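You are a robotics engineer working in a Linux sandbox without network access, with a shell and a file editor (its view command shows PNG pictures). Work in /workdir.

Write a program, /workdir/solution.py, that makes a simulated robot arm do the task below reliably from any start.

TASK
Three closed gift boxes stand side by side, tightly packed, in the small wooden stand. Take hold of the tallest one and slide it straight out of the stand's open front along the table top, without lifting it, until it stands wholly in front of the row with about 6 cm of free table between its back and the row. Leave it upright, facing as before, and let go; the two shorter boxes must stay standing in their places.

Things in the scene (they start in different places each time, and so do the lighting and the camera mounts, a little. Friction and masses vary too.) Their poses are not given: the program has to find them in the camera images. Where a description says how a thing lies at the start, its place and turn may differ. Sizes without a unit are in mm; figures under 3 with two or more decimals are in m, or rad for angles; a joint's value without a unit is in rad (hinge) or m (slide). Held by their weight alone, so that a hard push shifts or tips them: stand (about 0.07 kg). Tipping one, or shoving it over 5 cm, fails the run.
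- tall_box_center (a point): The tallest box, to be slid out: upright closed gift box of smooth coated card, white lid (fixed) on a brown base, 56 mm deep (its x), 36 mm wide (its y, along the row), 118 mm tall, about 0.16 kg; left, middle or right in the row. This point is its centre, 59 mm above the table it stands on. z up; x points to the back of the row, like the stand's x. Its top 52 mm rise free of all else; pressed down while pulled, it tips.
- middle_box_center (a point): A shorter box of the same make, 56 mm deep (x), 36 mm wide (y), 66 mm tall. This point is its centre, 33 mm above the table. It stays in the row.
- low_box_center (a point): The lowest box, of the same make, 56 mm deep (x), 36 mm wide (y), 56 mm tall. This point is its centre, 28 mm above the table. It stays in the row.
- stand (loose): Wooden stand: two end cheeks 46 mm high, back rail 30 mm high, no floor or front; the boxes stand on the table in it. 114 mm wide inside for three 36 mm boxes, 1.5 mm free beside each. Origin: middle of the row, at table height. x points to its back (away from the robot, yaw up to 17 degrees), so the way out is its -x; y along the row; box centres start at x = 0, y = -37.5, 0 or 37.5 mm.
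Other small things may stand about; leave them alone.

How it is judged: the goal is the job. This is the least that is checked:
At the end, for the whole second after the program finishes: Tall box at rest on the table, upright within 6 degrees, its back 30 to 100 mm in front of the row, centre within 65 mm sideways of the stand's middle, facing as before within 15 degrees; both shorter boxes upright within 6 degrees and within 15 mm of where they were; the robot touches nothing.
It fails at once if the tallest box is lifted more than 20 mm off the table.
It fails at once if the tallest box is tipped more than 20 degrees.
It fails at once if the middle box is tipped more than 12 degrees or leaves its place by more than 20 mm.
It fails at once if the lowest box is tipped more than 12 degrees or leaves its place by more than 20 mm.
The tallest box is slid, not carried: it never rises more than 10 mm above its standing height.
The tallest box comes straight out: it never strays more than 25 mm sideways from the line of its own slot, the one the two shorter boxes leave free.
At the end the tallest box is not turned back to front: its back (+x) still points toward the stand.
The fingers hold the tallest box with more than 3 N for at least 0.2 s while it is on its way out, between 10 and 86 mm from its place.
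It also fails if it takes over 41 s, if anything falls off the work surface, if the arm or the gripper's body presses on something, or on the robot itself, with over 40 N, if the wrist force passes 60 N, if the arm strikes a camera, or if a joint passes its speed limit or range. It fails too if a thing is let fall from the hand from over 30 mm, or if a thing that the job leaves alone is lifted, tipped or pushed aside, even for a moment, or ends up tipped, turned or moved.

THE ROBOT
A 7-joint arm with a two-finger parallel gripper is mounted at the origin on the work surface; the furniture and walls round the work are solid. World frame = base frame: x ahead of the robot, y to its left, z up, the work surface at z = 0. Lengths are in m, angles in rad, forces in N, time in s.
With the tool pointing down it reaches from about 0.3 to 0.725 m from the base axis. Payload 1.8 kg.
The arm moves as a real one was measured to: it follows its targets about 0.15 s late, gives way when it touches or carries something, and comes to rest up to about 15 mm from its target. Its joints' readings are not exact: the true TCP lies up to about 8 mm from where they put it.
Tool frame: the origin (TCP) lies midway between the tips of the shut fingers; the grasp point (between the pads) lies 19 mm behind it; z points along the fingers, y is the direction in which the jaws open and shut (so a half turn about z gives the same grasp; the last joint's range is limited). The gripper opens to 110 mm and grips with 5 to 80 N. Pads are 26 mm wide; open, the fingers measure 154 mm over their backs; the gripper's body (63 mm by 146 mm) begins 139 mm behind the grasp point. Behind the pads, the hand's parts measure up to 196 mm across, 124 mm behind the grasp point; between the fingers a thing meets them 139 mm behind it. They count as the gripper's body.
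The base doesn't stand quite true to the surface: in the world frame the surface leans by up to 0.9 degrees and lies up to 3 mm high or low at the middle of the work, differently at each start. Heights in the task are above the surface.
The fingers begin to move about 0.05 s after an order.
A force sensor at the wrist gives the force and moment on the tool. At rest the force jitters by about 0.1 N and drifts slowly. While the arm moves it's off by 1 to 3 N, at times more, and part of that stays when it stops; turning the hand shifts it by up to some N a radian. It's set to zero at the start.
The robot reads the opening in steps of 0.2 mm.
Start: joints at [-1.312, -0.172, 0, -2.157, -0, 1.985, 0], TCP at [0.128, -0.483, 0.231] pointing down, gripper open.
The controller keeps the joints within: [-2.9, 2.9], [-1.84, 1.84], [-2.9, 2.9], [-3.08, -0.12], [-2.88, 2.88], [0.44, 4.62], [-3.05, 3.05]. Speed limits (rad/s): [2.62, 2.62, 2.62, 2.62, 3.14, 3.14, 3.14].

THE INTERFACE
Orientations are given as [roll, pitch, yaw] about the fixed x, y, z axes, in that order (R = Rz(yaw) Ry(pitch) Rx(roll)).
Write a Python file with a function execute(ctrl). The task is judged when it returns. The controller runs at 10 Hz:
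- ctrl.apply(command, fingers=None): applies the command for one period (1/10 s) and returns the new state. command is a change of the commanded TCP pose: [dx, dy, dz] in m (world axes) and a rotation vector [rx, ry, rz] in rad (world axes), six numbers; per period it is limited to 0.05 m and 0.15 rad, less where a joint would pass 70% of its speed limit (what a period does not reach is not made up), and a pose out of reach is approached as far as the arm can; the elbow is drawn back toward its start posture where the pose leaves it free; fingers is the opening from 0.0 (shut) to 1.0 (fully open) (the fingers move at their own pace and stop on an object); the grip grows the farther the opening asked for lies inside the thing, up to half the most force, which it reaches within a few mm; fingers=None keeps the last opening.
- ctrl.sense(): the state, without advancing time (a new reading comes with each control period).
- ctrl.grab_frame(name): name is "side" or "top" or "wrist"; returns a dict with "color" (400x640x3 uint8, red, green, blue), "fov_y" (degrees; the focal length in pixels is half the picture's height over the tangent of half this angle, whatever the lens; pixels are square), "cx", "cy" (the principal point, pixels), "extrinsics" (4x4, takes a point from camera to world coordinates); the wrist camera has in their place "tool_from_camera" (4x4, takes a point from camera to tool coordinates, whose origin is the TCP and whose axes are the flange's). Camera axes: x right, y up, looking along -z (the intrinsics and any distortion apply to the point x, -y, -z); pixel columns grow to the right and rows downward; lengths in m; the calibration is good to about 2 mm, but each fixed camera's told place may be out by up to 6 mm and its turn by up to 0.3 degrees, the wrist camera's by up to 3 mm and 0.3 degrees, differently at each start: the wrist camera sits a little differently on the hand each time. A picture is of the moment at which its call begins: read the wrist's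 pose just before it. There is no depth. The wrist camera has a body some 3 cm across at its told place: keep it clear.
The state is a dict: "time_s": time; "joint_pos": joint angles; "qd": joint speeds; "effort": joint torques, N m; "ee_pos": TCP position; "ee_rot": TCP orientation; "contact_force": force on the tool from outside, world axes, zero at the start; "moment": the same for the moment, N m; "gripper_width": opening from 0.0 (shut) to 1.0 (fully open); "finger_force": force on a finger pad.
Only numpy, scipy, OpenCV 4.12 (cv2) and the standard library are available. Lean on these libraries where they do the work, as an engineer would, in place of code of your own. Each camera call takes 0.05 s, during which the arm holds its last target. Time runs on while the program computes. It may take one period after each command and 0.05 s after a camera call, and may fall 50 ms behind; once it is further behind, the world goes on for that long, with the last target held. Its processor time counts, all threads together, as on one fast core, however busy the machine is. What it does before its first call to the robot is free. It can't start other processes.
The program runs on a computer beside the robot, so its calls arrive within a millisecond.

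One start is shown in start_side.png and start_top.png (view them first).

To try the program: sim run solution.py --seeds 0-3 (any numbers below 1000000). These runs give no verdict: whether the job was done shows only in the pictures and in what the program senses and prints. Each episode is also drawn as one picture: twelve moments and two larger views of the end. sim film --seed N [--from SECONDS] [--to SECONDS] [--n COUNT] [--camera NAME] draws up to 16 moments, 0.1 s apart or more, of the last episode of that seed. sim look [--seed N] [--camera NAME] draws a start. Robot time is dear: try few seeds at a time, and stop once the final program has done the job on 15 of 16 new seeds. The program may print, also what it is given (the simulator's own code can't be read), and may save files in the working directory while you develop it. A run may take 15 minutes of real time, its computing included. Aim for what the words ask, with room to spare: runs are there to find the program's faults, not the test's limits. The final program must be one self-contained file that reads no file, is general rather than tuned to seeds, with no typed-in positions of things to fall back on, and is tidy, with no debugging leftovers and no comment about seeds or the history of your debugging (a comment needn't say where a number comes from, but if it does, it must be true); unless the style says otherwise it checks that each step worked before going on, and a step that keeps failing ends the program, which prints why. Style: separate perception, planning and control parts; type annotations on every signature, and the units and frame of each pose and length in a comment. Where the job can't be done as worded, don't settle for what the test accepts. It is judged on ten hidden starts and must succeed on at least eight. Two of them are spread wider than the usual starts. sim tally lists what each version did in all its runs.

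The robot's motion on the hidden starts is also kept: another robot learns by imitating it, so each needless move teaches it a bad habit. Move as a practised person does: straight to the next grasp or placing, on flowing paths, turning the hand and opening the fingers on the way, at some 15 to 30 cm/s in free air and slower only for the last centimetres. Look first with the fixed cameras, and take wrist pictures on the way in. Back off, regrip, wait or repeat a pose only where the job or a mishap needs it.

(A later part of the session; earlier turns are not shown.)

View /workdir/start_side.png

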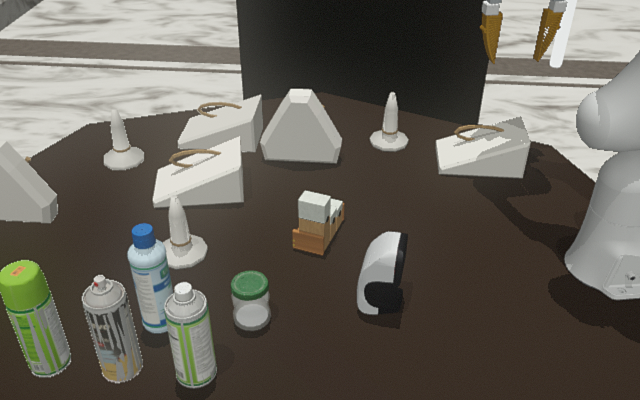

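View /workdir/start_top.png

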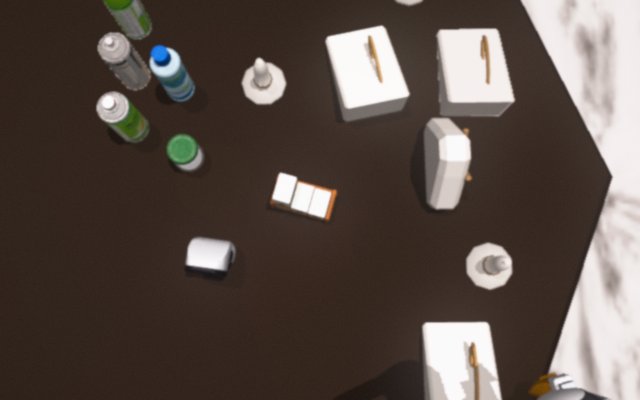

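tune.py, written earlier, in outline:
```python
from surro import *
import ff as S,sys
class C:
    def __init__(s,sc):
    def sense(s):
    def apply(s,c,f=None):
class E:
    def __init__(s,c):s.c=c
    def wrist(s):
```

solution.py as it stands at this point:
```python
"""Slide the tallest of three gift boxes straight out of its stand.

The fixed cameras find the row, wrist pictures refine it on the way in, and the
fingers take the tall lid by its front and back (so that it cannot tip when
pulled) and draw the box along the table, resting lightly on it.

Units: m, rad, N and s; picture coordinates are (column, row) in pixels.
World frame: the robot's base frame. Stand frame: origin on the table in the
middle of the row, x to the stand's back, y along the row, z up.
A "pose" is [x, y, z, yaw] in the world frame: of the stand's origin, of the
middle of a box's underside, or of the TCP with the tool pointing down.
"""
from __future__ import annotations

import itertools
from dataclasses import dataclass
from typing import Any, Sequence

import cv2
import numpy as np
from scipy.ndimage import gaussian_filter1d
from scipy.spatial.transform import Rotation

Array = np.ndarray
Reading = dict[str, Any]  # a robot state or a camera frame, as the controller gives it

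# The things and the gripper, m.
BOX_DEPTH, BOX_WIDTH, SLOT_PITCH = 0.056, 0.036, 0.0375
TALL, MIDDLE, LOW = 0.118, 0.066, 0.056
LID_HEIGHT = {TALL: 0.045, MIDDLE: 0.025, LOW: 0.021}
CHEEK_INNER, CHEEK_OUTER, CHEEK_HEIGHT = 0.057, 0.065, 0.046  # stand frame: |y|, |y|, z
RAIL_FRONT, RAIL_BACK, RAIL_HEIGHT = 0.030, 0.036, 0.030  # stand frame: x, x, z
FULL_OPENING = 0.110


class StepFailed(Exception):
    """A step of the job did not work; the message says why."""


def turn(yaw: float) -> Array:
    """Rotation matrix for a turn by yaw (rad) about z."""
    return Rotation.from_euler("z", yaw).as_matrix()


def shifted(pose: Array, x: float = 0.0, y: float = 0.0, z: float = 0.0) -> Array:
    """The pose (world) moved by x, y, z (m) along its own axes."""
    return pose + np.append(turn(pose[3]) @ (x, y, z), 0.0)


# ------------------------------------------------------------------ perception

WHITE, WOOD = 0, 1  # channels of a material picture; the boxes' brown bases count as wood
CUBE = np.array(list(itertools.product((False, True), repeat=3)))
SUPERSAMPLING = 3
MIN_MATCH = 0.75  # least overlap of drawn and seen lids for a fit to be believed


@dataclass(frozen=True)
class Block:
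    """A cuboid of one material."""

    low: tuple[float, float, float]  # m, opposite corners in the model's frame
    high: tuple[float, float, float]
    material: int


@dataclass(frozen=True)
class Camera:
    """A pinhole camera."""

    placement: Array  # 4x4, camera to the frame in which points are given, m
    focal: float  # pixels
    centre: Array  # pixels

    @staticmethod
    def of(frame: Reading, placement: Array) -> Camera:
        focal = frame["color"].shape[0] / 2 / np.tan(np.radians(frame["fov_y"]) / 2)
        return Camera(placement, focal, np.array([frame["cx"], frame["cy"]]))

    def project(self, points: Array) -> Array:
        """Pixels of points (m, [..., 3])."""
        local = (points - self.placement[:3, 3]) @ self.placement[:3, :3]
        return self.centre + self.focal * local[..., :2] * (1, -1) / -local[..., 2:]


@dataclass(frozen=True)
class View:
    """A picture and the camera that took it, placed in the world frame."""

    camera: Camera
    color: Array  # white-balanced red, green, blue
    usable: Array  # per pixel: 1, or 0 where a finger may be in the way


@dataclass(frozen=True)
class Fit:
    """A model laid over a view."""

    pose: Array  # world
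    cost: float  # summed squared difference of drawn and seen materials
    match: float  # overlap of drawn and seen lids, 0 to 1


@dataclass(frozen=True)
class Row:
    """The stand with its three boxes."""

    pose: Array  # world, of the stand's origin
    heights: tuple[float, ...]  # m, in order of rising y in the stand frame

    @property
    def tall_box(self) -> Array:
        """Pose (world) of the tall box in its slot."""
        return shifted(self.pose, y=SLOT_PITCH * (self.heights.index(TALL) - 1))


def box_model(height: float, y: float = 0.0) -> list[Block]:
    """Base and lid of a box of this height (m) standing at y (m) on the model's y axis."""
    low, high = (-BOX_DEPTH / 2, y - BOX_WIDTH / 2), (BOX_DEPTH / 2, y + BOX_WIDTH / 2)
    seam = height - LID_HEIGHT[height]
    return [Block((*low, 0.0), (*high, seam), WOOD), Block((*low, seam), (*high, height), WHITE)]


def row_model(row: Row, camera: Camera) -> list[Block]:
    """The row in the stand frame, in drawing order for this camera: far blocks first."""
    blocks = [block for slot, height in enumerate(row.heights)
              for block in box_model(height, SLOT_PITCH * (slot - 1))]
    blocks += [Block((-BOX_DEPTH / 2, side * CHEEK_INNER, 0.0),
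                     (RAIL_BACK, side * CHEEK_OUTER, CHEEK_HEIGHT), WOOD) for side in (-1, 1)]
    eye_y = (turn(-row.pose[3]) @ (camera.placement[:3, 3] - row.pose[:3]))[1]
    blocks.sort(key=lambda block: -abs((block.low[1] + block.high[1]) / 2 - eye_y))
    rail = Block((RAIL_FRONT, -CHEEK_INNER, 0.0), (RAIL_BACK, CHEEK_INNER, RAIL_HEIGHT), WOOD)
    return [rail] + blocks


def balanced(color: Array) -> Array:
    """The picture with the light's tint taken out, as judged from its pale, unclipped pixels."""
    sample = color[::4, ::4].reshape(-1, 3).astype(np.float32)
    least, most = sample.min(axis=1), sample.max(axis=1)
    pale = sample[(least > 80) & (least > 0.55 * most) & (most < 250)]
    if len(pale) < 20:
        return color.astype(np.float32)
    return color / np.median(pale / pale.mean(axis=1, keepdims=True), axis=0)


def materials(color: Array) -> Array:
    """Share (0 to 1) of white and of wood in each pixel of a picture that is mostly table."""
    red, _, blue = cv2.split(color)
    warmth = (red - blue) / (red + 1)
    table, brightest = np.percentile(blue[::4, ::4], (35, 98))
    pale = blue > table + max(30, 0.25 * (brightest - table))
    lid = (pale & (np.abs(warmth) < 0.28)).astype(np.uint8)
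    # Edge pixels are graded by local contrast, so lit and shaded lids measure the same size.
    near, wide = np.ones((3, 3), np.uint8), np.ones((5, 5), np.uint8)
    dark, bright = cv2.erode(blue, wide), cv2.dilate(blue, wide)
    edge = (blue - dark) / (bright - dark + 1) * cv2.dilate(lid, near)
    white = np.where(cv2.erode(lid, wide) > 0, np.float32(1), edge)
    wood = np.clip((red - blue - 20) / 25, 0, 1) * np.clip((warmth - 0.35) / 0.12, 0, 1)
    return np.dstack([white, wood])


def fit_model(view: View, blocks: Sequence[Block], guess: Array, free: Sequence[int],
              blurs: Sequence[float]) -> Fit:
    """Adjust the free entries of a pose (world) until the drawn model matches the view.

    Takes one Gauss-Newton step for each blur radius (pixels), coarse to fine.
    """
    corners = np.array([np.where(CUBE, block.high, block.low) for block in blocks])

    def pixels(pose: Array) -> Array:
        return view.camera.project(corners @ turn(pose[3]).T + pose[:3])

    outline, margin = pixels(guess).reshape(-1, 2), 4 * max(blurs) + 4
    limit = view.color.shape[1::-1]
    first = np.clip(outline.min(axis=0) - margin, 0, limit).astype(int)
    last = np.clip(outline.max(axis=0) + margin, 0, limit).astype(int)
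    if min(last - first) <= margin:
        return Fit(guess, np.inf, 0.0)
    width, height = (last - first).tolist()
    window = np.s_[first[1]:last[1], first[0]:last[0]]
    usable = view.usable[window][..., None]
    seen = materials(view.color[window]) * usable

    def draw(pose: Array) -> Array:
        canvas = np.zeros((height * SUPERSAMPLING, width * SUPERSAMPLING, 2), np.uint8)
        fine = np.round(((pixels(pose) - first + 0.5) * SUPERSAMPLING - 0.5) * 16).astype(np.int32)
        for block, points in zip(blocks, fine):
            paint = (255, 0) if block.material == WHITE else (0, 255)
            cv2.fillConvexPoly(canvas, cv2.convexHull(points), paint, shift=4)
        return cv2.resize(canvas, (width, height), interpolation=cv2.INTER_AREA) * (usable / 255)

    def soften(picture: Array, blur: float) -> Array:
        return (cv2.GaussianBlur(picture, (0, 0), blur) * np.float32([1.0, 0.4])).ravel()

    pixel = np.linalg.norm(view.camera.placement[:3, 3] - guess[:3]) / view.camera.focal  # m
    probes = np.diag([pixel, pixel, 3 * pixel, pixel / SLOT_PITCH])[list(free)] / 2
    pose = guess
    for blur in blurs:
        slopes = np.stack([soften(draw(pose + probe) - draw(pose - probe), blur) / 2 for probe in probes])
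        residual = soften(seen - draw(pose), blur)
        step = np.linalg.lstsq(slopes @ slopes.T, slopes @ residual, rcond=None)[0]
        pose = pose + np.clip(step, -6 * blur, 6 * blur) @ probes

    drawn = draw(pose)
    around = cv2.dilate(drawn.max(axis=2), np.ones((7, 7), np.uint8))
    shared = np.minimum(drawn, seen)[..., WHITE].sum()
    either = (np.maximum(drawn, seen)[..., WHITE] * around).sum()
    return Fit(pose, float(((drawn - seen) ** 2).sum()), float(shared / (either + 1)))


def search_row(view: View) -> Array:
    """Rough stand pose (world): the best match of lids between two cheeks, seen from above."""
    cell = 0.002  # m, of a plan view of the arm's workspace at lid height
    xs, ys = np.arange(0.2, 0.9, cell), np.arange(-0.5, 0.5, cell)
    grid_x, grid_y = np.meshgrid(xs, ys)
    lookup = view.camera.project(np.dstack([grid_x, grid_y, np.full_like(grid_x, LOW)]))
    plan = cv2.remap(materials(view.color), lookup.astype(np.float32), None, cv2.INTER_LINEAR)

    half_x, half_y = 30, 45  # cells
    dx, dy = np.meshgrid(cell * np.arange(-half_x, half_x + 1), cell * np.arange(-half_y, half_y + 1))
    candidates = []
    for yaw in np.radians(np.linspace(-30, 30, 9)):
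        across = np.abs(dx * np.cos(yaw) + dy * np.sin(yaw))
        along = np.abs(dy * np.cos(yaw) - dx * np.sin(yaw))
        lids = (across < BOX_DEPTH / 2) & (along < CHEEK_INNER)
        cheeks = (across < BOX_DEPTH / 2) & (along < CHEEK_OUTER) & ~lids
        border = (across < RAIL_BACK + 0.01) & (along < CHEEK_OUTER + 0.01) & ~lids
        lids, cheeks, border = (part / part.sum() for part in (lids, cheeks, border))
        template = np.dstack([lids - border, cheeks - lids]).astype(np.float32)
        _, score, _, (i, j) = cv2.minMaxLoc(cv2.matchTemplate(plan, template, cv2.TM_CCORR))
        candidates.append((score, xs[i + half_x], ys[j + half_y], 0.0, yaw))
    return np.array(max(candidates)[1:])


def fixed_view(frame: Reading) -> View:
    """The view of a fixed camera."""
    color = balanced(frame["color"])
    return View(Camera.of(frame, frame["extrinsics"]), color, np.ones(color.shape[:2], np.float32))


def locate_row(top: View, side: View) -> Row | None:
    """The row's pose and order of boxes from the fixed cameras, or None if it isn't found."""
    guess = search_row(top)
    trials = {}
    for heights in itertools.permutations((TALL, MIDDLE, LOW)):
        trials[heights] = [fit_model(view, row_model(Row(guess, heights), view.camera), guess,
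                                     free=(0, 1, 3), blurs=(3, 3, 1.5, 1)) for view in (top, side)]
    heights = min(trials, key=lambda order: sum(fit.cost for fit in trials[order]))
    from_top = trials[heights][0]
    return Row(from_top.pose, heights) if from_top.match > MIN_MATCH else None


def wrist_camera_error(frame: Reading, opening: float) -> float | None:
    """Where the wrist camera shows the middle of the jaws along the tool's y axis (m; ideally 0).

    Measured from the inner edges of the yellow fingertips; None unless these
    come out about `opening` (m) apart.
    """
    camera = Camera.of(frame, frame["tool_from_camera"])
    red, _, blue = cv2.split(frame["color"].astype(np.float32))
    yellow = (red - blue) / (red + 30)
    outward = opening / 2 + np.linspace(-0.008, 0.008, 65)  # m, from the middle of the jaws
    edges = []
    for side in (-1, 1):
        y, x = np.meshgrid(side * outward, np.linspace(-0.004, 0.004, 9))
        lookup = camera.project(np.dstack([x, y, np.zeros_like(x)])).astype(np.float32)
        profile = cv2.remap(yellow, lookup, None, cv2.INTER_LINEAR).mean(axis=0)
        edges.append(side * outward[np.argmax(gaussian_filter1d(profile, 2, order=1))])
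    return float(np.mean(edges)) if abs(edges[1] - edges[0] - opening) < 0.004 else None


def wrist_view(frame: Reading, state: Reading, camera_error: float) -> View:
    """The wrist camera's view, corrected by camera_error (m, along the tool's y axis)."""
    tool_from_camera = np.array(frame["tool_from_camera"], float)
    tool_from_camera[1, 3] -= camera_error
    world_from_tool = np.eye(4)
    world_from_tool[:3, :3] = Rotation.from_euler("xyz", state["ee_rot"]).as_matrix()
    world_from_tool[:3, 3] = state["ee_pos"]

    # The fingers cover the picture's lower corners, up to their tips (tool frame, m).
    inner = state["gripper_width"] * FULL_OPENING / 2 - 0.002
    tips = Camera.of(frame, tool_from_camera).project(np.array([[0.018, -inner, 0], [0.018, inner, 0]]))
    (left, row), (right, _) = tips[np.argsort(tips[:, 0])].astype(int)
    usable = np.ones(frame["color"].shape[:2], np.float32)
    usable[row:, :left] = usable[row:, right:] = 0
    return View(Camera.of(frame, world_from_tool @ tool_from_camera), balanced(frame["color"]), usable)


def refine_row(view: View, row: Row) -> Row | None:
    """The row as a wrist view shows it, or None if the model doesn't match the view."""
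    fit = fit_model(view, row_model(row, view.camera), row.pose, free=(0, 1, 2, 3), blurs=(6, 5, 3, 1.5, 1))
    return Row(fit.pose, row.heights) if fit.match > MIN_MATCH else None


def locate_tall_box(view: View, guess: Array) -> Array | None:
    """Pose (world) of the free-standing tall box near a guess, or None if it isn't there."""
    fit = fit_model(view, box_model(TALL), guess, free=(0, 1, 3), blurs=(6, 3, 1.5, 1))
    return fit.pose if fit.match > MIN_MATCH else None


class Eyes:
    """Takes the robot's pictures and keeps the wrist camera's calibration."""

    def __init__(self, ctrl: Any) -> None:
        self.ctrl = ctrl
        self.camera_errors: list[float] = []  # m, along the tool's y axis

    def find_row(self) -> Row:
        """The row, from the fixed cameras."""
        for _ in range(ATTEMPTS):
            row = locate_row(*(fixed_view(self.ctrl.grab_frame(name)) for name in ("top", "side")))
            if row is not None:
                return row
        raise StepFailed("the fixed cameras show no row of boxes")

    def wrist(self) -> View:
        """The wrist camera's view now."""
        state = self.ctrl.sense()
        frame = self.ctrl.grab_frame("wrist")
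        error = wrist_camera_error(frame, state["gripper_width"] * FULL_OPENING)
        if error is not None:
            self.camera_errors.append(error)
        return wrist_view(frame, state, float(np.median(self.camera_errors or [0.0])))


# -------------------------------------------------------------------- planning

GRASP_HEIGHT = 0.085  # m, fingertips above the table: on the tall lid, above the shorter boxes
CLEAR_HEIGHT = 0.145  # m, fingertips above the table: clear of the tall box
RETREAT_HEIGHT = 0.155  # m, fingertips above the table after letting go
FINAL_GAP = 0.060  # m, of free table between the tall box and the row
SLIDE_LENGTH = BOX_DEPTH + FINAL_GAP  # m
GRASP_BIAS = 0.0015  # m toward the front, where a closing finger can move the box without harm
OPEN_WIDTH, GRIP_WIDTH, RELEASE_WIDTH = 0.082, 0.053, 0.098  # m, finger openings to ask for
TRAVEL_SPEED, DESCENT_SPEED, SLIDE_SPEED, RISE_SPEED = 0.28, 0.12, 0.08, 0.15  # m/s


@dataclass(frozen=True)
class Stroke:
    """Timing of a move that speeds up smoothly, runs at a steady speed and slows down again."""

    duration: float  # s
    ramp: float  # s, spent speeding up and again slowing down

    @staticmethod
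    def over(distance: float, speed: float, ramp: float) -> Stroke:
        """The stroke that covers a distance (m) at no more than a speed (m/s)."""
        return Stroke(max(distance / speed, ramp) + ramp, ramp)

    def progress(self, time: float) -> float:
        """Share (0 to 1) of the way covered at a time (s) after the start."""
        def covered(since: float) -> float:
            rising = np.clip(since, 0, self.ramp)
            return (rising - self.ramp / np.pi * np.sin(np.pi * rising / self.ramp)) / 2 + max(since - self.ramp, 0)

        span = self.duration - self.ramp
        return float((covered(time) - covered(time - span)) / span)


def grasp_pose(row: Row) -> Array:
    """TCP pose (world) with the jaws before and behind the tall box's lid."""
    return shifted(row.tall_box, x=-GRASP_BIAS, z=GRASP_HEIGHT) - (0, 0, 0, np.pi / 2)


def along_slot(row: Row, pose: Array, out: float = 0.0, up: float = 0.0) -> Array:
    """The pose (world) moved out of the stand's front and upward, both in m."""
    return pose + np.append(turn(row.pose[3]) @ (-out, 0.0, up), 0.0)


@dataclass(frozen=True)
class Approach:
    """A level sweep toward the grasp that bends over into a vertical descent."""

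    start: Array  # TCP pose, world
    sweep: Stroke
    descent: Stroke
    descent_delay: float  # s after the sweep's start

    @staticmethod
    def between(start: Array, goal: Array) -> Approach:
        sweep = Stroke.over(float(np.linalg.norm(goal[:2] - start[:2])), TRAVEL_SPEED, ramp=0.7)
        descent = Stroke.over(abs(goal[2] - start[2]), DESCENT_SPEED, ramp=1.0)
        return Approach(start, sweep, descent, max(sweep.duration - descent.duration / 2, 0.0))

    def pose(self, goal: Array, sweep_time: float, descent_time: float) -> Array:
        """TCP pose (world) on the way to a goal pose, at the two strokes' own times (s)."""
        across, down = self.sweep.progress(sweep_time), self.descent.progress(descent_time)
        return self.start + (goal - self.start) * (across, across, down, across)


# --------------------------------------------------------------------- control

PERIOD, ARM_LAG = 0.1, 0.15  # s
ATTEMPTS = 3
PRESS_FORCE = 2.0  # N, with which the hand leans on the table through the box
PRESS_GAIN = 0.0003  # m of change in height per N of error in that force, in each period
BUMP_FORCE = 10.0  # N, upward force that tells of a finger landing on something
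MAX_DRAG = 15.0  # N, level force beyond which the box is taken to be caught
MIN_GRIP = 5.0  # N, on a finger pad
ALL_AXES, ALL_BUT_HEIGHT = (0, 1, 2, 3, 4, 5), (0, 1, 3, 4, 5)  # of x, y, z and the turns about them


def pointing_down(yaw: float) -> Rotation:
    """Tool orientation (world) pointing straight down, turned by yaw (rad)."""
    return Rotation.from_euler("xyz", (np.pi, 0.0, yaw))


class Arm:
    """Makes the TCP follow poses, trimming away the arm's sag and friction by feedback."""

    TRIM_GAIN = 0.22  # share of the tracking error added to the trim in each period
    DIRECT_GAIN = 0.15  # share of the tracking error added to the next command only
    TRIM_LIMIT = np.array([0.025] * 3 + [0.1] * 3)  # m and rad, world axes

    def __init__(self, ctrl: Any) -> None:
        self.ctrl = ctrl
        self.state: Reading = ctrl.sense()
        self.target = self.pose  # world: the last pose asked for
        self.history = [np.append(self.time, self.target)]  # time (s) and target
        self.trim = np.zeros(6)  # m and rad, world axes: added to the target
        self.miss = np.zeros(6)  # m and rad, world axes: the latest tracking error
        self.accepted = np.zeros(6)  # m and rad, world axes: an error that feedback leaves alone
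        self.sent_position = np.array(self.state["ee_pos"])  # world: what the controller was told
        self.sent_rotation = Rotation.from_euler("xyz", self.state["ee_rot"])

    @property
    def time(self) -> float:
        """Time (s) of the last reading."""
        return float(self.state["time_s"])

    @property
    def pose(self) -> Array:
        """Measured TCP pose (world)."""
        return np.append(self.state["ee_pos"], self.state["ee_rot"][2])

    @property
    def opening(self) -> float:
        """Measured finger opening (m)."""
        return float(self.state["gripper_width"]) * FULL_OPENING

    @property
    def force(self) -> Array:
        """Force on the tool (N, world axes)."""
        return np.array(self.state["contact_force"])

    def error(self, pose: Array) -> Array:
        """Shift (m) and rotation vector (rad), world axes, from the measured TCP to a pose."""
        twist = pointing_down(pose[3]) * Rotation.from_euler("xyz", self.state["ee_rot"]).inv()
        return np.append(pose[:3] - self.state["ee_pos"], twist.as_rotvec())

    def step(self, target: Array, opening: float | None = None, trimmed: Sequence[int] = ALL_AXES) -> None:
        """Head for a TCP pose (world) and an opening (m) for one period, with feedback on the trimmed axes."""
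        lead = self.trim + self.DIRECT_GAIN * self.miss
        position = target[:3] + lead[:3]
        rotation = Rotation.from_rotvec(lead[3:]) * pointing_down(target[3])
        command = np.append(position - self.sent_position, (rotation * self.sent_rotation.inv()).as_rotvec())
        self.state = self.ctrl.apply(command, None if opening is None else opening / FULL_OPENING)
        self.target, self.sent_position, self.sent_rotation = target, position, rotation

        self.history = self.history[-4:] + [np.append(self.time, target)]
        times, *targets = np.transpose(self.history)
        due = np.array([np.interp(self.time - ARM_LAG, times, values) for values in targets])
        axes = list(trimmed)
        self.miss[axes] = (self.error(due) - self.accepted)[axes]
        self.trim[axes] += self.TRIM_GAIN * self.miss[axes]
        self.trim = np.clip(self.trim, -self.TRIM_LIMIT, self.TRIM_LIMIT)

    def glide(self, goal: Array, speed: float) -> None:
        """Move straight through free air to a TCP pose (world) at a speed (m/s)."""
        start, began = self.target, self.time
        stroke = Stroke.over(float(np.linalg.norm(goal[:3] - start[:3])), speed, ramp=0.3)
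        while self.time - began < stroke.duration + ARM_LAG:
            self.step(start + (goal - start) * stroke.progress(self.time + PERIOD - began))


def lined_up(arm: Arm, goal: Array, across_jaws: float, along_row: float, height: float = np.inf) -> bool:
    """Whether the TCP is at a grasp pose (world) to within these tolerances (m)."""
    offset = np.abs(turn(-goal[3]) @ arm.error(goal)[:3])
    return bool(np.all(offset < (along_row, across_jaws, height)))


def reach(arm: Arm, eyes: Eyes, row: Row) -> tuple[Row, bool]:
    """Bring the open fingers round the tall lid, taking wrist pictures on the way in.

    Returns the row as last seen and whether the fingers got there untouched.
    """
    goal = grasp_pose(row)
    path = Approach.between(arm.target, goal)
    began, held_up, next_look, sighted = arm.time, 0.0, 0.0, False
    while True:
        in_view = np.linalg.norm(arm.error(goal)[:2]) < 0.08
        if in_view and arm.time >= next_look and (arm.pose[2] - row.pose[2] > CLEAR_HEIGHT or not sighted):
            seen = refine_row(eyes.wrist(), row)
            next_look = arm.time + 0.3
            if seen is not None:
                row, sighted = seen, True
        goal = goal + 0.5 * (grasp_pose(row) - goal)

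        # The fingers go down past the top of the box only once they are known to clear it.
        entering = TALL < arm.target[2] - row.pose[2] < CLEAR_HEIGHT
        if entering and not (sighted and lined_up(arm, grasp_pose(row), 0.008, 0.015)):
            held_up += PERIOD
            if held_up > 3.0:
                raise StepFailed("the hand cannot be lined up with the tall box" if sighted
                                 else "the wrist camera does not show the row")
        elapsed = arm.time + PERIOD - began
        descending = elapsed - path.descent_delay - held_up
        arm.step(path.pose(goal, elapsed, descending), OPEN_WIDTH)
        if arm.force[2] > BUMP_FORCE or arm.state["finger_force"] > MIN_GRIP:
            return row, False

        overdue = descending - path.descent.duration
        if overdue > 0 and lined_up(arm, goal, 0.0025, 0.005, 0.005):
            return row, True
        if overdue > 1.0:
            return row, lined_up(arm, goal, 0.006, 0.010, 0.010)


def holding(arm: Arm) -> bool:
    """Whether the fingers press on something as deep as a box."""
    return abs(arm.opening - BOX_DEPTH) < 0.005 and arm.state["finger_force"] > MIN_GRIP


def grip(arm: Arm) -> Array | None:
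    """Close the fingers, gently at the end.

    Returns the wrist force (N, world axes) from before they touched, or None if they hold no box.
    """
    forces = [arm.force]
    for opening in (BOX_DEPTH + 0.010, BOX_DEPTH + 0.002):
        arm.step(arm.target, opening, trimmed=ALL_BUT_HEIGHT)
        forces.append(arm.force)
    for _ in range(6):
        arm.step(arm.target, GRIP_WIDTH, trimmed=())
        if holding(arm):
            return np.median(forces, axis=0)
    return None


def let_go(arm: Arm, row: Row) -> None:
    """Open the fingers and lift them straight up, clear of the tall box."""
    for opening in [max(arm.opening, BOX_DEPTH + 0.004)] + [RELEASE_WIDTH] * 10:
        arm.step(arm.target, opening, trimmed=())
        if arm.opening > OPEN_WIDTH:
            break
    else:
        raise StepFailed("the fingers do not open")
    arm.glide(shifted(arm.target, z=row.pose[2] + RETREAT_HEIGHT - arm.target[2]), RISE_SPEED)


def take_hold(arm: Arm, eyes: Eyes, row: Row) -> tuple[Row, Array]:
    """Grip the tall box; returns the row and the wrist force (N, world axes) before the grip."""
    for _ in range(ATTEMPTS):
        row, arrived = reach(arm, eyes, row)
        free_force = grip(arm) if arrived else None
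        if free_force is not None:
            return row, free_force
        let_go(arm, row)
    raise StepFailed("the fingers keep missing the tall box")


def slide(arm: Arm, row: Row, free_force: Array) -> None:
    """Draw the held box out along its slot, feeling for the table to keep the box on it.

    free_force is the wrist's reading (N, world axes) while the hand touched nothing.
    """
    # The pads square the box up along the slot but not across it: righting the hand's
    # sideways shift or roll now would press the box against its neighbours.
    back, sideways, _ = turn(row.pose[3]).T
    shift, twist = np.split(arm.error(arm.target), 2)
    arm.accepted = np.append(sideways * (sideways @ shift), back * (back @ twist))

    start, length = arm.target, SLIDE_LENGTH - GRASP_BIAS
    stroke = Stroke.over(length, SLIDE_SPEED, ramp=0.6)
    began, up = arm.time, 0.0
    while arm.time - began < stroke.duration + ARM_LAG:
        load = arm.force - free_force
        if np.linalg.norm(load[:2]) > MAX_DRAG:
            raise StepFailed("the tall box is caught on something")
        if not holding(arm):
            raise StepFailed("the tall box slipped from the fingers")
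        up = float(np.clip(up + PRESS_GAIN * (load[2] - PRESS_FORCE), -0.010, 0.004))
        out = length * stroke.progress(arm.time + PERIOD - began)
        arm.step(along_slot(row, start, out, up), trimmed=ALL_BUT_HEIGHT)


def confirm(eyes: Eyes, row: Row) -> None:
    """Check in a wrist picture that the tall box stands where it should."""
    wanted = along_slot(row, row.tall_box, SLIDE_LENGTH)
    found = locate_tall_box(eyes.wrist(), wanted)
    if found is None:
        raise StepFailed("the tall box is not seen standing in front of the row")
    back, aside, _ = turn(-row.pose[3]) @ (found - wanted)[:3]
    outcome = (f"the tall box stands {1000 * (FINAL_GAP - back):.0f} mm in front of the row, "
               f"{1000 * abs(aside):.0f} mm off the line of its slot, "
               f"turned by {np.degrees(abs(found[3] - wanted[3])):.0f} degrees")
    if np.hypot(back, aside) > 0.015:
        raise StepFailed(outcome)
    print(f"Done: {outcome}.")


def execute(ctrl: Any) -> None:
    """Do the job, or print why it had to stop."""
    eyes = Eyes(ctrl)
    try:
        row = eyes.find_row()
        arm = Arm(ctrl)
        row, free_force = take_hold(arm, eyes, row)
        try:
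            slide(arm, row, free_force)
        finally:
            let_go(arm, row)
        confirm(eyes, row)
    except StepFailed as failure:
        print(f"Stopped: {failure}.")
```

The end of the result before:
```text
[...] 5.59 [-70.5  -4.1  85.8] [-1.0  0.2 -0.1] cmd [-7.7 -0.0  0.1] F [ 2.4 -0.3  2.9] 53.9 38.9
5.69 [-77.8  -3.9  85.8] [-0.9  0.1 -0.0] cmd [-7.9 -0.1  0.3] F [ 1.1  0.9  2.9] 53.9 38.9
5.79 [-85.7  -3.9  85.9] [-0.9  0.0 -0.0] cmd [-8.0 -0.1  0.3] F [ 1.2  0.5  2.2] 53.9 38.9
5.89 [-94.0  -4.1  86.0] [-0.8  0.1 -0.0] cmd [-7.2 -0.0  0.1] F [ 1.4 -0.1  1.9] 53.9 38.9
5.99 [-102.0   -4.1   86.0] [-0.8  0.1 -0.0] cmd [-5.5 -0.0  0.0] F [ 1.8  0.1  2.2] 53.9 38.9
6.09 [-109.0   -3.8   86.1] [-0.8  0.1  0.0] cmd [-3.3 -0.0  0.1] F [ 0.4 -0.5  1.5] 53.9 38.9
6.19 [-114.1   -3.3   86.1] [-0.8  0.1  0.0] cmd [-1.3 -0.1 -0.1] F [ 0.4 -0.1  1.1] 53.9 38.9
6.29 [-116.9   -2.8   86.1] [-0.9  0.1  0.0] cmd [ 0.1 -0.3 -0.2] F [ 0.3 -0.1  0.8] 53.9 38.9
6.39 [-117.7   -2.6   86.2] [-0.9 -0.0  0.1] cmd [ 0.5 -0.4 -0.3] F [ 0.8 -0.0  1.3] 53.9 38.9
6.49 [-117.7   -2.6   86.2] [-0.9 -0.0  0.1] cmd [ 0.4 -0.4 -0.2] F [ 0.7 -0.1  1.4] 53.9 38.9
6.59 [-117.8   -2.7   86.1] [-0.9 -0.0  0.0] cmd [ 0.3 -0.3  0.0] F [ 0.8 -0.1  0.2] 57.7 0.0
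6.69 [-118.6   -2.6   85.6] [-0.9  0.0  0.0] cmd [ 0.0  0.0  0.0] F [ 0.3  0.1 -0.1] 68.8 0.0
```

```bash
cd /workdir; python3 - <<'E'
s=open('solution.py').read()
def rep(a,b):
    global s
    assert a in s,a
    s=s.replace(a,b)
rep('0.25 * (brightest','0.2 * (brightest')
rep('''        in_view = np.linalg.norm(arm.error(goal)[:2]) < 0.08
        if in_view and arm.time >= next_look and (arm.pose[2] - row.pose[2] > CLEAR_HEIGHT or not sighted):
''','''        above_box = arm.pose[2] - row.pose[2] > CLEAR_HEIGHT
        if not above_box and (arm.force[2] > BUMP_FORCE or arm.state["finger_force"] > MIN_GRIP):
            arm.step(shifted(arm.pose, z=0.005), trimmed=())
            return row, False

        in_view = np.linalg.norm(arm.error(goal)[:2]) < 0.08
        if in_view and arm.time >= next_look and (above_box or not sighted):
''')
rep('''        if arm.force[2] > BUMP_FORCE or arm.state["finger_force"] > MIN_GRIP:
            return row, False

        overdue''','''
        overdue''')
rep('''    def of(frame: Reading, placement: Array) -> Camera:
''','''    def of(frame: Reading, placement: Array) -> Camera:
        """The camera that took a frame, at a placement (4x4, m)."""
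''')
rep('''    def between(start: Array, goal: Array) -> Approach:
''','''    def between(start: Array, goal: Array) -> Approach:
        """The approach from one TCP pose to another (both world)."""
''')
rep('''    def pixels(pose: Array) -> Array:
''','''    def pixels(pose: Array) -> Array:
        """The blocks' corners in the picture, with the model at a pose (world)."""
''')
rep('''    def draw(pose: Array) -> Array:
''','''    def draw(pose: Array) -> Array:
        """Material picture of the window, with the model at a pose (world)."""
''')
rep('''    def soften(picture: Array, blur: float) -> Array:
''','''    def soften(picture: Array, blur: float) -> Array:
        """A material picture as a blurred vector; wood, which fades in shadow, counts for less."""
''')
rep('''        def covered(since: float) -> float:
''','''        def covered(since: float) -> float:
            """Way made, in s at full speed, a time (s) after starting to speed up."""
''')
rep('''        in_view = np.linalg.norm(arm.error(goal)[:2]) < 0.08
''','''        in_view = np.linalg.norm(arm.error(goal)[:2]) < LOOK_RANGE
''')
rep('next_look = arm.time + 0.3','next_look = arm.time + LOOK_INTERVAL')
rep('''ATTEMPTS = 3
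''','''LOOK_RANGE = 0.08  # m, level distance from the grasp within which the wrist camera sees the row
LOOK_INTERVAL = 0.3  # s between wrist pictures
''')
rep('''FULL_OPENING = 0.110
''','''FULL_OPENING = 0.110

ATTEMPTS = 3  # tries at a step before the program gives up
''')
rep('''grasp_pose(row), 0.008, 0.015)''','''grasp_pose(row), *ENTRY_TOLERANCE)''')
rep('goal, 0.0025, 0.005, 0.005)','goal, *GRASP_TOLERANCE)')
rep('goal, 0.006, 0.010, 0.010)','goal, *LATE_GRASP_TOLERANCE)')
rep('''PRESS_FORCE =''','''# Tolerances of the TCP, m: across the jaws, along the row, in height.
ENTRY_TOLERANCE = (0.008, 0.015, np.inf)
GRASP_TOLERANCE = (0.0025, 0.005, 0.005)
LATE_GRASP_TOLERANCE = (0.006, 0.010, 0.010)
PRESS_FORCE =''')
rep('height: float = np.inf','height: float')
rep('''np.clip(up + PRESS_GAIN * (load[2] - PRESS_FORCE), -0.010, 0.004))''','''np.clip(up + PRESS_GAIN * (load[2] - PRESS_FORCE), *PRESS_RANGE))''')
rep('''BUMP_FORCE =''','''PRESS_RANGE = (-0.010, 0.004)  # m, limits of that change in height
BUMP_FORCE =''')
rep('''    if np.hypot(back, aside) > 0.015:''','''    if np.hypot(back, aside) > END_TOLERANCE:''')
rep('''MIN_GRIP = 5.0''','''END_TOLERANCE = 0.015  # m, of the tall box from where it should end
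MIN_GRIP = 5.0''')
open('solution.py','w').write(s)
E
cat > paths.py <<'E'
import tune,solution as S,numpy as np
true=S.Row(np.array([.6,-.05,0,.1]),(S.LOW,S.TALL,S.MIDDLE))
def run(name,see=True,mod=lambda c,s:None):
    class C(tune.C):
        def sense(c):
            s=super().sense();mod(c,s);return s
    c=C(np.full(7,.5));S.refine_row=lambda v,r:true if see else None
    S.Eyes.find_row=lambda e:true;S.Eyes.wrist=lambda e:tune.E(c).wrist();S.locate_tall_box=lambda v,g:g
    print(name,end=': ');S.execute(c);print('   t',round(c.t,1),'z',round(c.sense()['ee_pos'][2],3),'zmin',round(min(l[1]['ee_pos'][2] for l in c.L),3))
run('normal');run('blind',False)
run('no box',mod=lambda c,s:s.update(finger_force=0))
run('bump once',mod=lambda c,s:s.update(contact_force=np.array([0,0,15.])) if c.t<4.2 and s['ee_pos'][2]<.12 else None)
run('caught',mod=lambda c,s:s.update(contact_force=np.array([20.,0,0])) if c.w<.5 and s['ee_pos'][0]<.57 else None)
E
python3 paths.py; python3 -m pyflakes solution.py; awk 'length>115' solution.py; sed -n '/- planning/,$p' solution.py
```

```text
normal: Done: the tall box stands 60 mm in front of the row, 0 mm off the line of its slot, turned by 0 degrees.
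   t 8.3 z 0.158 zmin 0.075
blind: Done: the tall box stands 60 mm in front of the row, 0 mm off the line of its slot, turned by 0 degrees.
   t 8.8 z 0.158 zmin 0.075
no box: Stopped: the fingers keep missing the tall box.
   t 15.5 z 0.155 zmin 0.076
bump once: Done: the tall box stands 60 mm in front of the row, 0 mm off the line of its slot, turned by 0 degrees.
   t 11.3 z 0.158 zmin 0.076
caught: Stopped: the tall box is caught on something.
   t 6.9 z 0.156 zmin 0.075
            return (rising - self.ramp / np.pi * np.sin(np.pi * rising / self.ramp)) / 2 + max(since - self.ramp, 0)
# -------------------------------------------------------------------- planning

GRASP_HEIGHT = 0.085  # m, fingertips above the table: on the tall lid, above the shorter boxes
CLEAR_HEIGHT = 0.145  # m, fingertips above the table: clear of the tall box
RETREAT_HEIGHT = 0.155  # m, fingertips above the table after letting go
FINAL_GAP = 0.060  # m, of free table between the tall box and the row
SLIDE_LENGTH = BOX_DEPTH + FINAL_GAP  # m
GRASP_BIAS = 0.0015  # m toward the front, where a closing finger can move the box without harm
OPEN_WIDTH, GRIP_WIDTH, RELEASE_WIDTH = 0.082, 0.053, 0.098  # m, finger openings to ask for
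TRAVEL_SPEED, DESCENT_SPEED, SLIDE_SPEED, RISE_SPEED = 0.28, 0.12, 0.08, 0.15  # m/s


@dataclass(frozen=True)
class Stroke:
    """Timing of a move that speeds up smoothly, runs at a steady speed and slows down again."""

    duration: float  # s
    ramp: float  # s, spent speeding up and again slowing down

    @staticmethod
    def over(distance: float, speed: float, ramp: float) -> Stroke:
        """The stroke that covers a distance (m) at no more than a speed (m/s)."""
        return Stroke(max(distance / speed, ramp) + ramp, ramp)

    def progress(self, time: float) -> float:
        """Share (0 to 1) of the way covered at a time (s) after the start."""
        def covered(since: float) -> float:
            """Way made, in s at full speed, a time (s) after starting to speed up."""
            rising = np.clip(since, 0, self.ramp)
            return (rising - self.ramp / np.pi * np.sin(np.pi * rising / self.ramp)) / 2 + max(since - self.ramp, 0)

        span = self.duration - self.ramp
        return float((covered(time) - covered(time - span)) / span)


def grasp_pose(row: Row) -> Array:
    """TCP pose (world) with the jaws before and behind the tall box's lid."""
    return shifted(row.tall_box, x=-GRASP_BIAS, z=GRASP_HEIGHT) - (0, 0, 0, np.pi / 2)


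def along_slot(row: Row, pose: Array, out: float = 0.0, up: float = 0.0) -> Array:
    """The pose (world) moved out of the stand's front and upward, both in m."""
    return pose + np.append(turn(row.pose[3]) @ (-out, 0.0, up), 0.0)


@dataclass(frozen=True)
class Approach:
    """A level sweep toward the grasp that bends over into a vertical descent."""

    start: Array  # TCP pose, world
    sweep: Stroke
    descent: Stroke
    descent_delay: float  # s after the sweep's start

    @staticmethod
    def between(start: Array, goal: Array) -> Approach:
        """The approach from one TCP pose to another (both world)."""
        sweep = Stroke.over(float(np.linalg.norm(goal[:2] - start[:2])), TRAVEL_SPEED, ramp=0.7)
        descent = Stroke.over(abs(goal[2] - start[2]), DESCENT_SPEED, ramp=1.0)
        return Approach(start, sweep, descent, max(sweep.duration - descent.duration / 2, 0.0))

    def pose(self, goal: Array, sweep_time: float, descent_time: float) -> Array:
        """TCP pose (world) on the way to a goal pose, at the two strokes' own times (s)."""
        across, down = self.sweep.progress(sweep_time), self.descent.progress(descent_time)
        return self.start + (goal - self.start) * (across, across, down, across)


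# --------------------------------------------------------------------- control

PERIOD, ARM_LAG = 0.1, 0.15  # s
LOOK_RANGE = 0.08  # m, level distance from the grasp within which the wrist camera sees the row
LOOK_INTERVAL = 0.3  # s between wrist pictures
# Tolerances of the TCP, m: across the jaws, along the row, in height.
ENTRY_TOLERANCE = (0.008, 0.015, np.inf)
GRASP_TOLERANCE = (0.0025, 0.005, 0.005)
LATE_GRASP_TOLERANCE = (0.006, 0.010, 0.010)
PRESS_FORCE = 2.0  # N, with which the hand leans on the table through the box
PRESS_GAIN = 0.0003  # m of change in height per N of error in that force, in each period
PRESS_RANGE = (-0.010, 0.004)  # m, limits of that change in height
BUMP_FORCE = 10.0  # N, upward force that tells of a finger landing on something
MAX_DRAG = 15.0  # N, level force beyond which the box is taken to be caught
END_TOLERANCE = 0.015  # m, of the tall box from where it should end
MIN_GRIP = 5.0  # N, on a finger pad
ALL_AXES, ALL_BUT_HEIGHT = (0, 1, 2, 3, 4, 5), (0, 1, 3, 4, 5)  # of x, y, z and the turns about them


def pointing_down(yaw: float) -> Rotation:
    """Tool orientation (world) pointing straight down, turned by yaw (rad)."""
    return Rotation.from_euler("xyz", (np.pi, 0.0, yaw))


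class Arm:
    """Makes the TCP follow poses, trimming away the arm's sag and friction by feedback."""

    TRIM_GAIN = 0.22  # share of the tracking error added to the trim in each period
    DIRECT_GAIN = 0.15  # share of the tracking error added to the next command only
    TRIM_LIMIT = np.array([0.025] * 3 + [0.1] * 3)  # m and rad, world axes

    def __init__(self, ctrl: Any) -> None:
        self.ctrl = ctrl
        self.state: Reading = ctrl.sense()
        self.target = self.pose  # world: the last pose asked for
        self.history = [np.append(self.time, self.target)]  # time (s) and target
        self.trim = np.zeros(6)  # m and rad, world axes: added to the target
        self.miss = np.zeros(6)  # m and rad, world axes: the latest tracking error
        self.accepted = np.zeros(6)  # m and rad, world axes: an error that feedback leaves alone
        self.sent_position = np.array(self.state["ee_pos"])  # world: what the controller was told
        self.sent_rotation = Rotation.from_euler("xyz", self.state["ee_rot"])

    @property
    def time(self) -> float:
        """Time (s) of the last reading."""
        return float(self.state["time_s"])

    @property
    def pose(self) -> Array:
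        """Measured TCP pose (world)."""
        return np.append(self.state["ee_pos"], self.state["ee_rot"][2])

    @property
    def opening(self) -> float:
        """Measured finger opening (m)."""
        return float(self.state["gripper_width"]) * FULL_OPENING

    @property
    def force(self) -> Array:
        """Force on the tool (N, world axes)."""
        return np.array(self.state["contact_force"])

    def error(self, pose: Array) -> Array:
        """Shift (m) and rotation vector (rad), world axes, from the measured TCP to a pose."""
        twist = pointing_down(pose[3]) * Rotation.from_euler("xyz", self.state["ee_rot"]).inv()
        return np.append(pose[:3] - self.state["ee_pos"], twist.as_rotvec())

    def step(self, target: Array, opening: float | None = None, trimmed: Sequence[int] = ALL_AXES) -> None:
        """Head for a TCP pose (world) and an opening (m) for one period, with feedback on the trimmed axes."""
        lead = self.trim + self.DIRECT_GAIN * self.miss
        position = target[:3] + lead[:3]
        rotation = Rotation.from_rotvec(lead[3:]) * pointing_down(target[3])
        command = np.append(position - self.sent_position, (rotation * self.sent_rotation.inv()).as_rotvec())
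        self.state = self.ctrl.apply(command, None if opening is None else opening / FULL_OPENING)
        self.target, self.sent_position, self.sent_rotation = target, position, rotation

        self.history = self.history[-4:] + [np.append(self.time, target)]
        times, *targets = np.transpose(self.history)
        due = np.array([np.interp(self.time - ARM_LAG, times, values) for values in targets])
        axes = list(trimmed)
        self.miss[axes] = (self.error(due) - self.accepted)[axes]
        self.trim[axes] += self.TRIM_GAIN * self.miss[axes]
        self.trim = np.clip(self.trim, -self.TRIM_LIMIT, self.TRIM_LIMIT)

    def glide(self, goal: Array, speed: float) -> None:
        """Move straight through free air to a TCP pose (world) at a speed (m/s)."""
        start, began = self.target, self.time
        stroke = Stroke.over(float(np.linalg.norm(goal[:3] - start[:3])), speed, ramp=0.3)
        while self.time - began < stroke.duration + ARM_LAG:
            self.step(start + (goal - start) * stroke.progress(self.time + PERIOD - began))


def lined_up(arm: Arm, goal: Array, across_jaws: float, along_row: float, height: float) -> bool:
    """Whether the TCP is at a grasp pose (world) to within these tolerances (m)."""
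    offset = np.abs(turn(-goal[3]) @ arm.error(goal)[:3])
    return bool(np.all(offset < (along_row, across_jaws, height)))


def reach(arm: Arm, eyes: Eyes, row: Row) -> tuple[Row, bool]:
    """Bring the open fingers round the tall lid, taking wrist pictures on the way in.

    Returns the row as last seen and whether the fingers got there untouched.
    """
    goal = grasp_pose(row)
    path = Approach.between(arm.target, goal)
    began, held_up, next_look, sighted = arm.time, 0.0, 0.0, False
    while True:
        above_box = arm.pose[2] - row.pose[2] > CLEAR_HEIGHT
        if not above_box and (arm.force[2] > BUMP_FORCE or arm.state["finger_force"] > MIN_GRIP):
            arm.step(shifted(arm.pose, z=0.005), trimmed=())
            return row, False

        in_view = np.linalg.norm(arm.error(goal)[:2]) < LOOK_RANGE
        if in_view and arm.time >= next_look and (above_box or not sighted):
            seen = refine_row(eyes.wrist(), row)
            next_look = arm.time + LOOK_INTERVAL
            if seen is not None:
                row, sighted = seen, True
        goal = goal + 0.5 * (grasp_pose(row) - goal)

        # The fingers go down past the top of the box only once they are known to clear it.
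        entering = TALL < arm.target[2] - row.pose[2] < CLEAR_HEIGHT
        if entering and not (sighted and lined_up(arm, grasp_pose(row), *ENTRY_TOLERANCE)):
            held_up += PERIOD
            if held_up > 3.0:
                raise StepFailed("the hand cannot be lined up with the tall box" if sighted
                                 else "the wrist camera does not show the row")
        elapsed = arm.time + PERIOD - began
        descending = elapsed - path.descent_delay - held_up
        arm.step(path.pose(goal, elapsed, descending), OPEN_WIDTH)

        overdue = descending - path.descent.duration
        if overdue > 0 and lined_up(arm, goal, *GRASP_TOLERANCE):
            return row, True
        if overdue > 1.0:
            return row, lined_up(arm, goal, *LATE_GRASP_TOLERANCE)


def holding(arm: Arm) -> bool:
    """Whether the fingers press on something as deep as a box."""
    return abs(arm.opening - BOX_DEPTH) < 0.005 and arm.state["finger_force"] > MIN_GRIP


def grip(arm: Arm) -> Array | None:
    """Close the fingers, gently at the end.

    Returns the wrist force (N, world axes) from before they touched, or None if they hold no box.
    """
    forces = [arm.force]
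    for opening in (BOX_DEPTH + 0.010, BOX_DEPTH + 0.002):
        arm.step(arm.target, opening, trimmed=ALL_BUT_HEIGHT)
        forces.append(arm.force)
    for _ in range(6):
        arm.step(arm.target, GRIP_WIDTH, trimmed=())
        if holding(arm):
            return np.median(forces, axis=0)
    return None


def let_go(arm: Arm, row: Row) -> None:
    """Open the fingers and lift them straight up, clear of the tall box."""
    for opening in [max(arm.opening, BOX_DEPTH + 0.004)] + [RELEASE_WIDTH] * 10:
        arm.step(arm.target, opening, trimmed=())
        if arm.opening > OPEN_WIDTH:
            break
    else:
        raise StepFailed("the fingers do not open")
    arm.glide(shifted(arm.target, z=row.pose[2] + RETREAT_HEIGHT - arm.target[2]), RISE_SPEED)


def take_hold(arm: Arm, eyes: Eyes, row: Row) -> tuple[Row, Array]:
    """Grip the tall box; returns the row and the wrist force (N, world axes) before the grip."""
    for _ in range(ATTEMPTS):
        row, arrived = reach(arm, eyes, row)
        free_force = grip(arm) if arrived else None
        if free_force is not None:
            return row, free_force
        let_go(arm, row)
    raise StepFailed("the fingers keep missing the tall box")


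def slide(arm: Arm, row: Row, free_force: Array) -> None:
    """Draw the held box out along its slot, feeling for the table to keep the box on it.

    free_force is the wrist's reading (N, world axes) while the hand touched nothing.
    """
    # The pads square the box up along the slot but not across it: righting the hand's
    # sideways shift or roll now would press the box against its neighbours.
    back, sideways, _ = turn(row.pose[3]).T
    shift, twist = np.split(arm.error(arm.target), 2)
    arm.accepted = np.append(sideways * (sideways @ shift), back * (back @ twist))

    start, length = arm.target, SLIDE_LENGTH - GRASP_BIAS
    stroke = Stroke.over(length, SLIDE_SPEED, ramp=0.6)
    began, up = arm.time, 0.0
    while arm.time - began < stroke.duration + ARM_LAG:
        load = arm.force - free_force
        if np.linalg.norm(load[:2]) > MAX_DRAG:
            raise StepFailed("the tall box is caught on something")
        if not holding(arm):
            raise StepFailed("the tall box slipped from the fingers")
        up = float(np.clip(up + PRESS_GAIN * (load[2] - PRESS_FORCE), *PRESS_RANGE))
        out = length * stroke.progress(arm.time + PERIOD - began)
        arm.step(along_slot(row, start, out, up), trimmed=ALL_BUT_HEIGHT)


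def confirm(eyes: Eyes, row: Row) -> None:
    """Check in a wrist picture that the tall box stands where it should."""
    wanted = along_slot(row, row.tall_box, SLIDE_LENGTH)
    found = locate_tall_box(eyes.wrist(), wanted)
    if found is None:
        raise StepFailed("the tall box is not seen standing in front of the row")
    back, aside, _ = turn(-row.pose[3]) @ (found - wanted)[:3]
    outcome = (f"the tall box stands {1000 * (FINAL_GAP - back):.0f} mm in front of the row, "
               f"{1000 * abs(aside):.0f} mm off the line of its slot, "
               f"turned by {np.degrees(abs(found[3] - wanted[3])):.0f} degrees")
    if np.hypot(back, aside) > END_TOLERANCE:
        raise StepFailed(outcome)
    print(f"Done: {outcome}.")


def execute(ctrl: Any) -> None:
    """Do the job, or print why it had to stop."""
    eyes = Eyes(ctrl)
    try:
        row = eyes.find_row()
        arm = Arm(ctrl)
        row, free_force = take_hold(arm, eyes, row)
        try:
            slide(arm, row, free_force)
        finally:
            let_go(arm, row)
        confirm(eyes, row)
    except StepFailed as failure:
        print(f"Stopped: {failure}.")
```

```bash
cd /workdir; python3 - <<'E'
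s=open('solution.py').read()
def rep(a,b):
    global s
    assert a in s,a
    s=s.replace(a,b)
rep('''    began, held_up, next_look, sighted = arm.time, 0.0, 0.0, False
''','''    began, next_look, sighted = arm.time, 0.0, False
    elapsed, held_up = 0.0, 0.0  # s: since the start, and of that with the descent paused
''')
rep('''        entering = TALL''','''        tick = arm.time + PERIOD - began - elapsed
        elapsed += tick
        entering = TALL''')
rep('''        # The fingers go down past the top of the box only once they are known to clear it.
        tick = arm.time + PERIOD - began - elapsed
        elapsed += tick
''','''        tick = arm.time + PERIOD - began - elapsed
        elapsed += tick

        # The fingers go down past the top of the box only once they are known to clear it.
''')
rep('held_up += PERIOD','held_up += tick')
rep('''        elapsed = arm.time + PERIOD - began
''','')
rep('''            return (rising - self.ramp / np.pi * np.sin(np.pi * rising / self.ramp)) / 2 + max(since - self.ramp, 0)
''','''            on_ramp = (rising - self.ramp / np.pi * np.sin(np.pi * rising / self.ramp)) / 2
            return on_ramp + max(since - self.ramp, 0)
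''')
rep('''    blocks = [block''','''    blocks = [block''')
open('solution.py','w').write(s)
E
python3 paths.py && sim run solution.py --seeds 500-507 | tee f1.txt | grep -v -e printed
```

```text
normal: Done: the tall box stands 60 mm in front of the row, 0 mm off the line of its slot, turned by 0 degrees.
   t 8.3 z 0.158 zmin 0.074
blind: Stopped: the wrist camera does not show the row.
   t 6.2 z 0.132 zmin 0.127
no box: Stopped: the fingers keep missing the tall box.
   t 15.5 z 0.155 zmin 0.077
bump once: Done: the tall box stands 60 mm in front of the row, 0 mm off the line of its slot, turned by 0 degrees.
   t 11.4 z 0.158 zmin 0.076
caught: Stopped: the tall box is caught on something.
   t 6.9 z 0.156 zmin 0.074
seed 500: ran (9.76 s, 0.16 s of it while the program computed)
  peaks (forces smoothed over 0.04 s; joint_speed as a share of its limit): {'wrist_N': 2.96, 'joint_speed': 0.27}
    Done: the tall box stands 64 mm in front of the row, 1 mm off the line of its slot, turned by 0 degrees.
seed 501: ran (9.63 s, 0.13 s of it while the program computed)
  peaks (forces smoothed over 0.04 s; joint_speed as a share of its limit): {'wrist_N': 3.11, 'joint_speed': 0.25}
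    Done: the tall box stands 63 mm in front of the row, 1 mm off the line of its slot, turned by 1 degrees.
seed 502: ran (9.01 s, 0.16 s of it while the program computed)
  peaks (forces smoothed over 0.04 s; joint_speed as a share of its limit): {'wrist_N': 4.78, 'joint_speed': 0.24}
    Done: the tall box stands 63 mm in front of the row, 2 mm off the line of its slot, turned by 0 degrees.
seed 503: ran (9.19 s, 0.14 s of it while the program computed)
  peaks (forces smoothed over 0.04 s; joint_speed as a share of its limit): {'wrist_N': 4.84, 'joint_speed': 0.24}
    Done: the tall box stands 62 mm in front of the row, 2 mm off the line of its slot, turned by 0 degrees.
seed 504: ran (9.32 s, 0.12 s of it while the program computed)
  peaks (forces smoothed over 0.04 s; joint_speed as a share of its limit): {'wrist_N': 3.69, 'joint_speed': 0.23}
    Done: the tall box stands 62 mm in front of the row, 0 mm off the line of its slot, turned by 0 degrees.
seed 505: ran (10.11 s, 0.16 s of it while the program computed)
  peaks (forces smoothed over 0.04 s; joint_speed as a share of its limit): {'wrist_N': 3.49, 'joint_speed': 0.28}
    Done: the tall box stands 63 mm in front of the row, 2 mm off the line of its slot, turned by 5 degrees.
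seed 506: ran (9.28 s, 0.13 s of it while the program computed)
  peaks (forces smoothed over 0.04 s; joint_speed as a share of its limit): {'wrist_N': 4.83, 'joint_speed': 0.26}
    Done: the tall box stands 63 mm in front of the row, 2 mm off the line of its slot, turned by 0 degrees.
seed 507: ran (9.91 s, 0.16 s of it while the program computed)
  peaks (forces smoothed over 0.04 s; joint_speed as a share of its limit): {'wrist_N': 2.92, 'joint_speed': 0.28}
    Done: the tall box stands 64 mm in front of the row, 0 mm off the line of its slot, turned by 0 degrees.
seed 500 drawn, picture: /workdir/pics/film_35_500.png
seed 501 drawn, picture: /workdir/pics/film_35_501.png
seed 502 drawn, picture: /workdir/pics/film_35_502.png
seed 503 drawn, picture: /workdir/pics/film_35_503.png
seed 504 drawn, picture: /workdir/pics/film_35_504.png
seed 505 drawn, picture: /workdir/pics/film_35_505.png
seed 506 drawn, picture: /workdir/pics/film_35_506.png
seed 507 drawn, picture: /workdir/pics/film_35_507.png
8 run
```

View /workdir/pics/film_35_505.png

```bash
cd /workdir; sim film --seed 505 --from 4 --to 9 --n 12 --camera wrist
```

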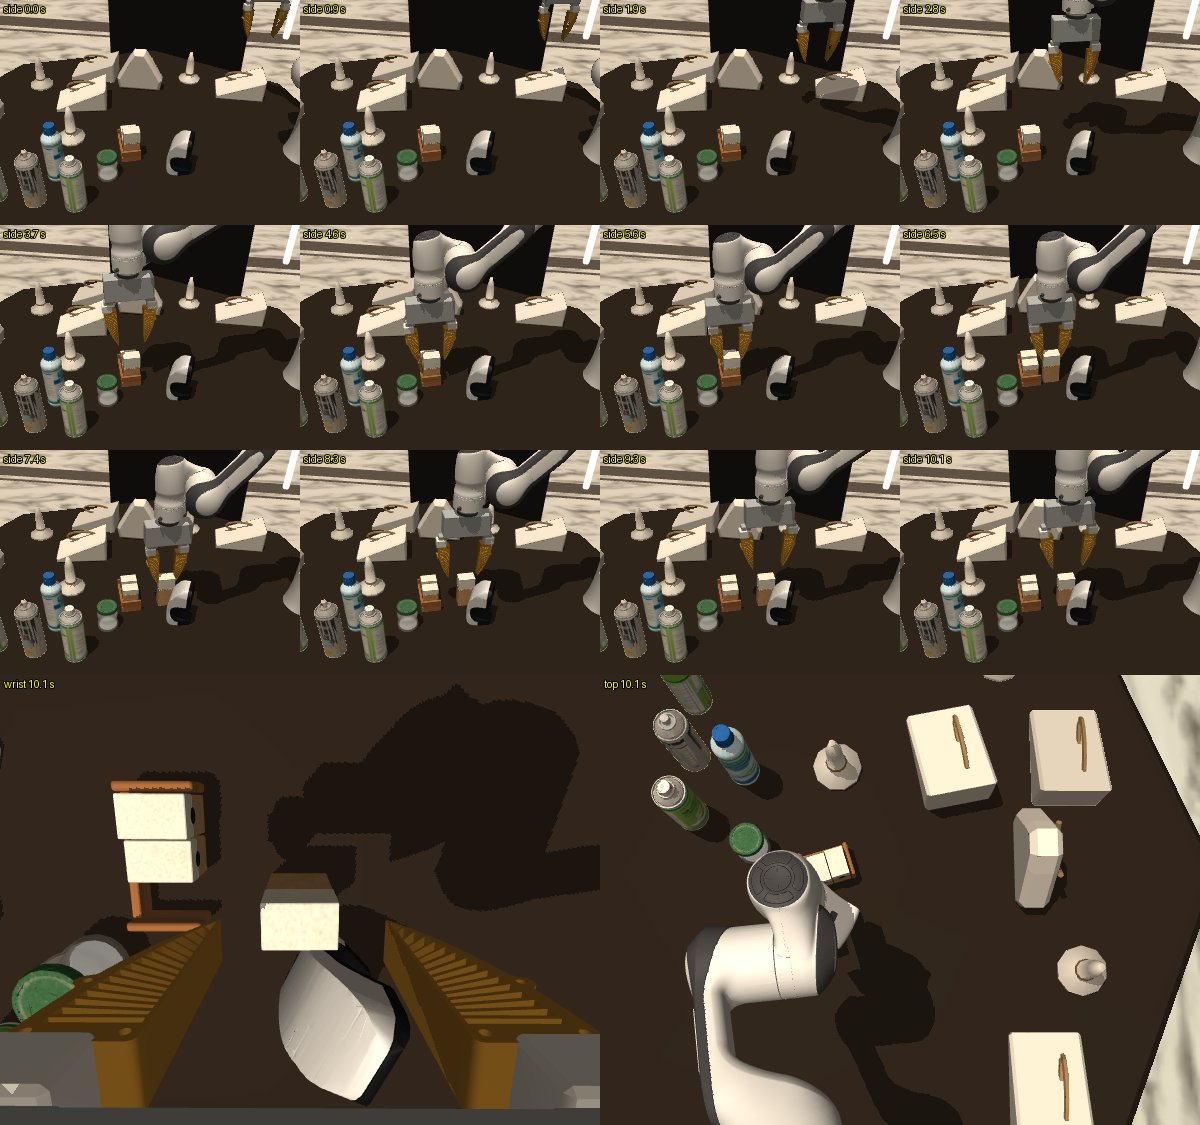

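```text
picture: /workdir/pics/part_0_505.png
```

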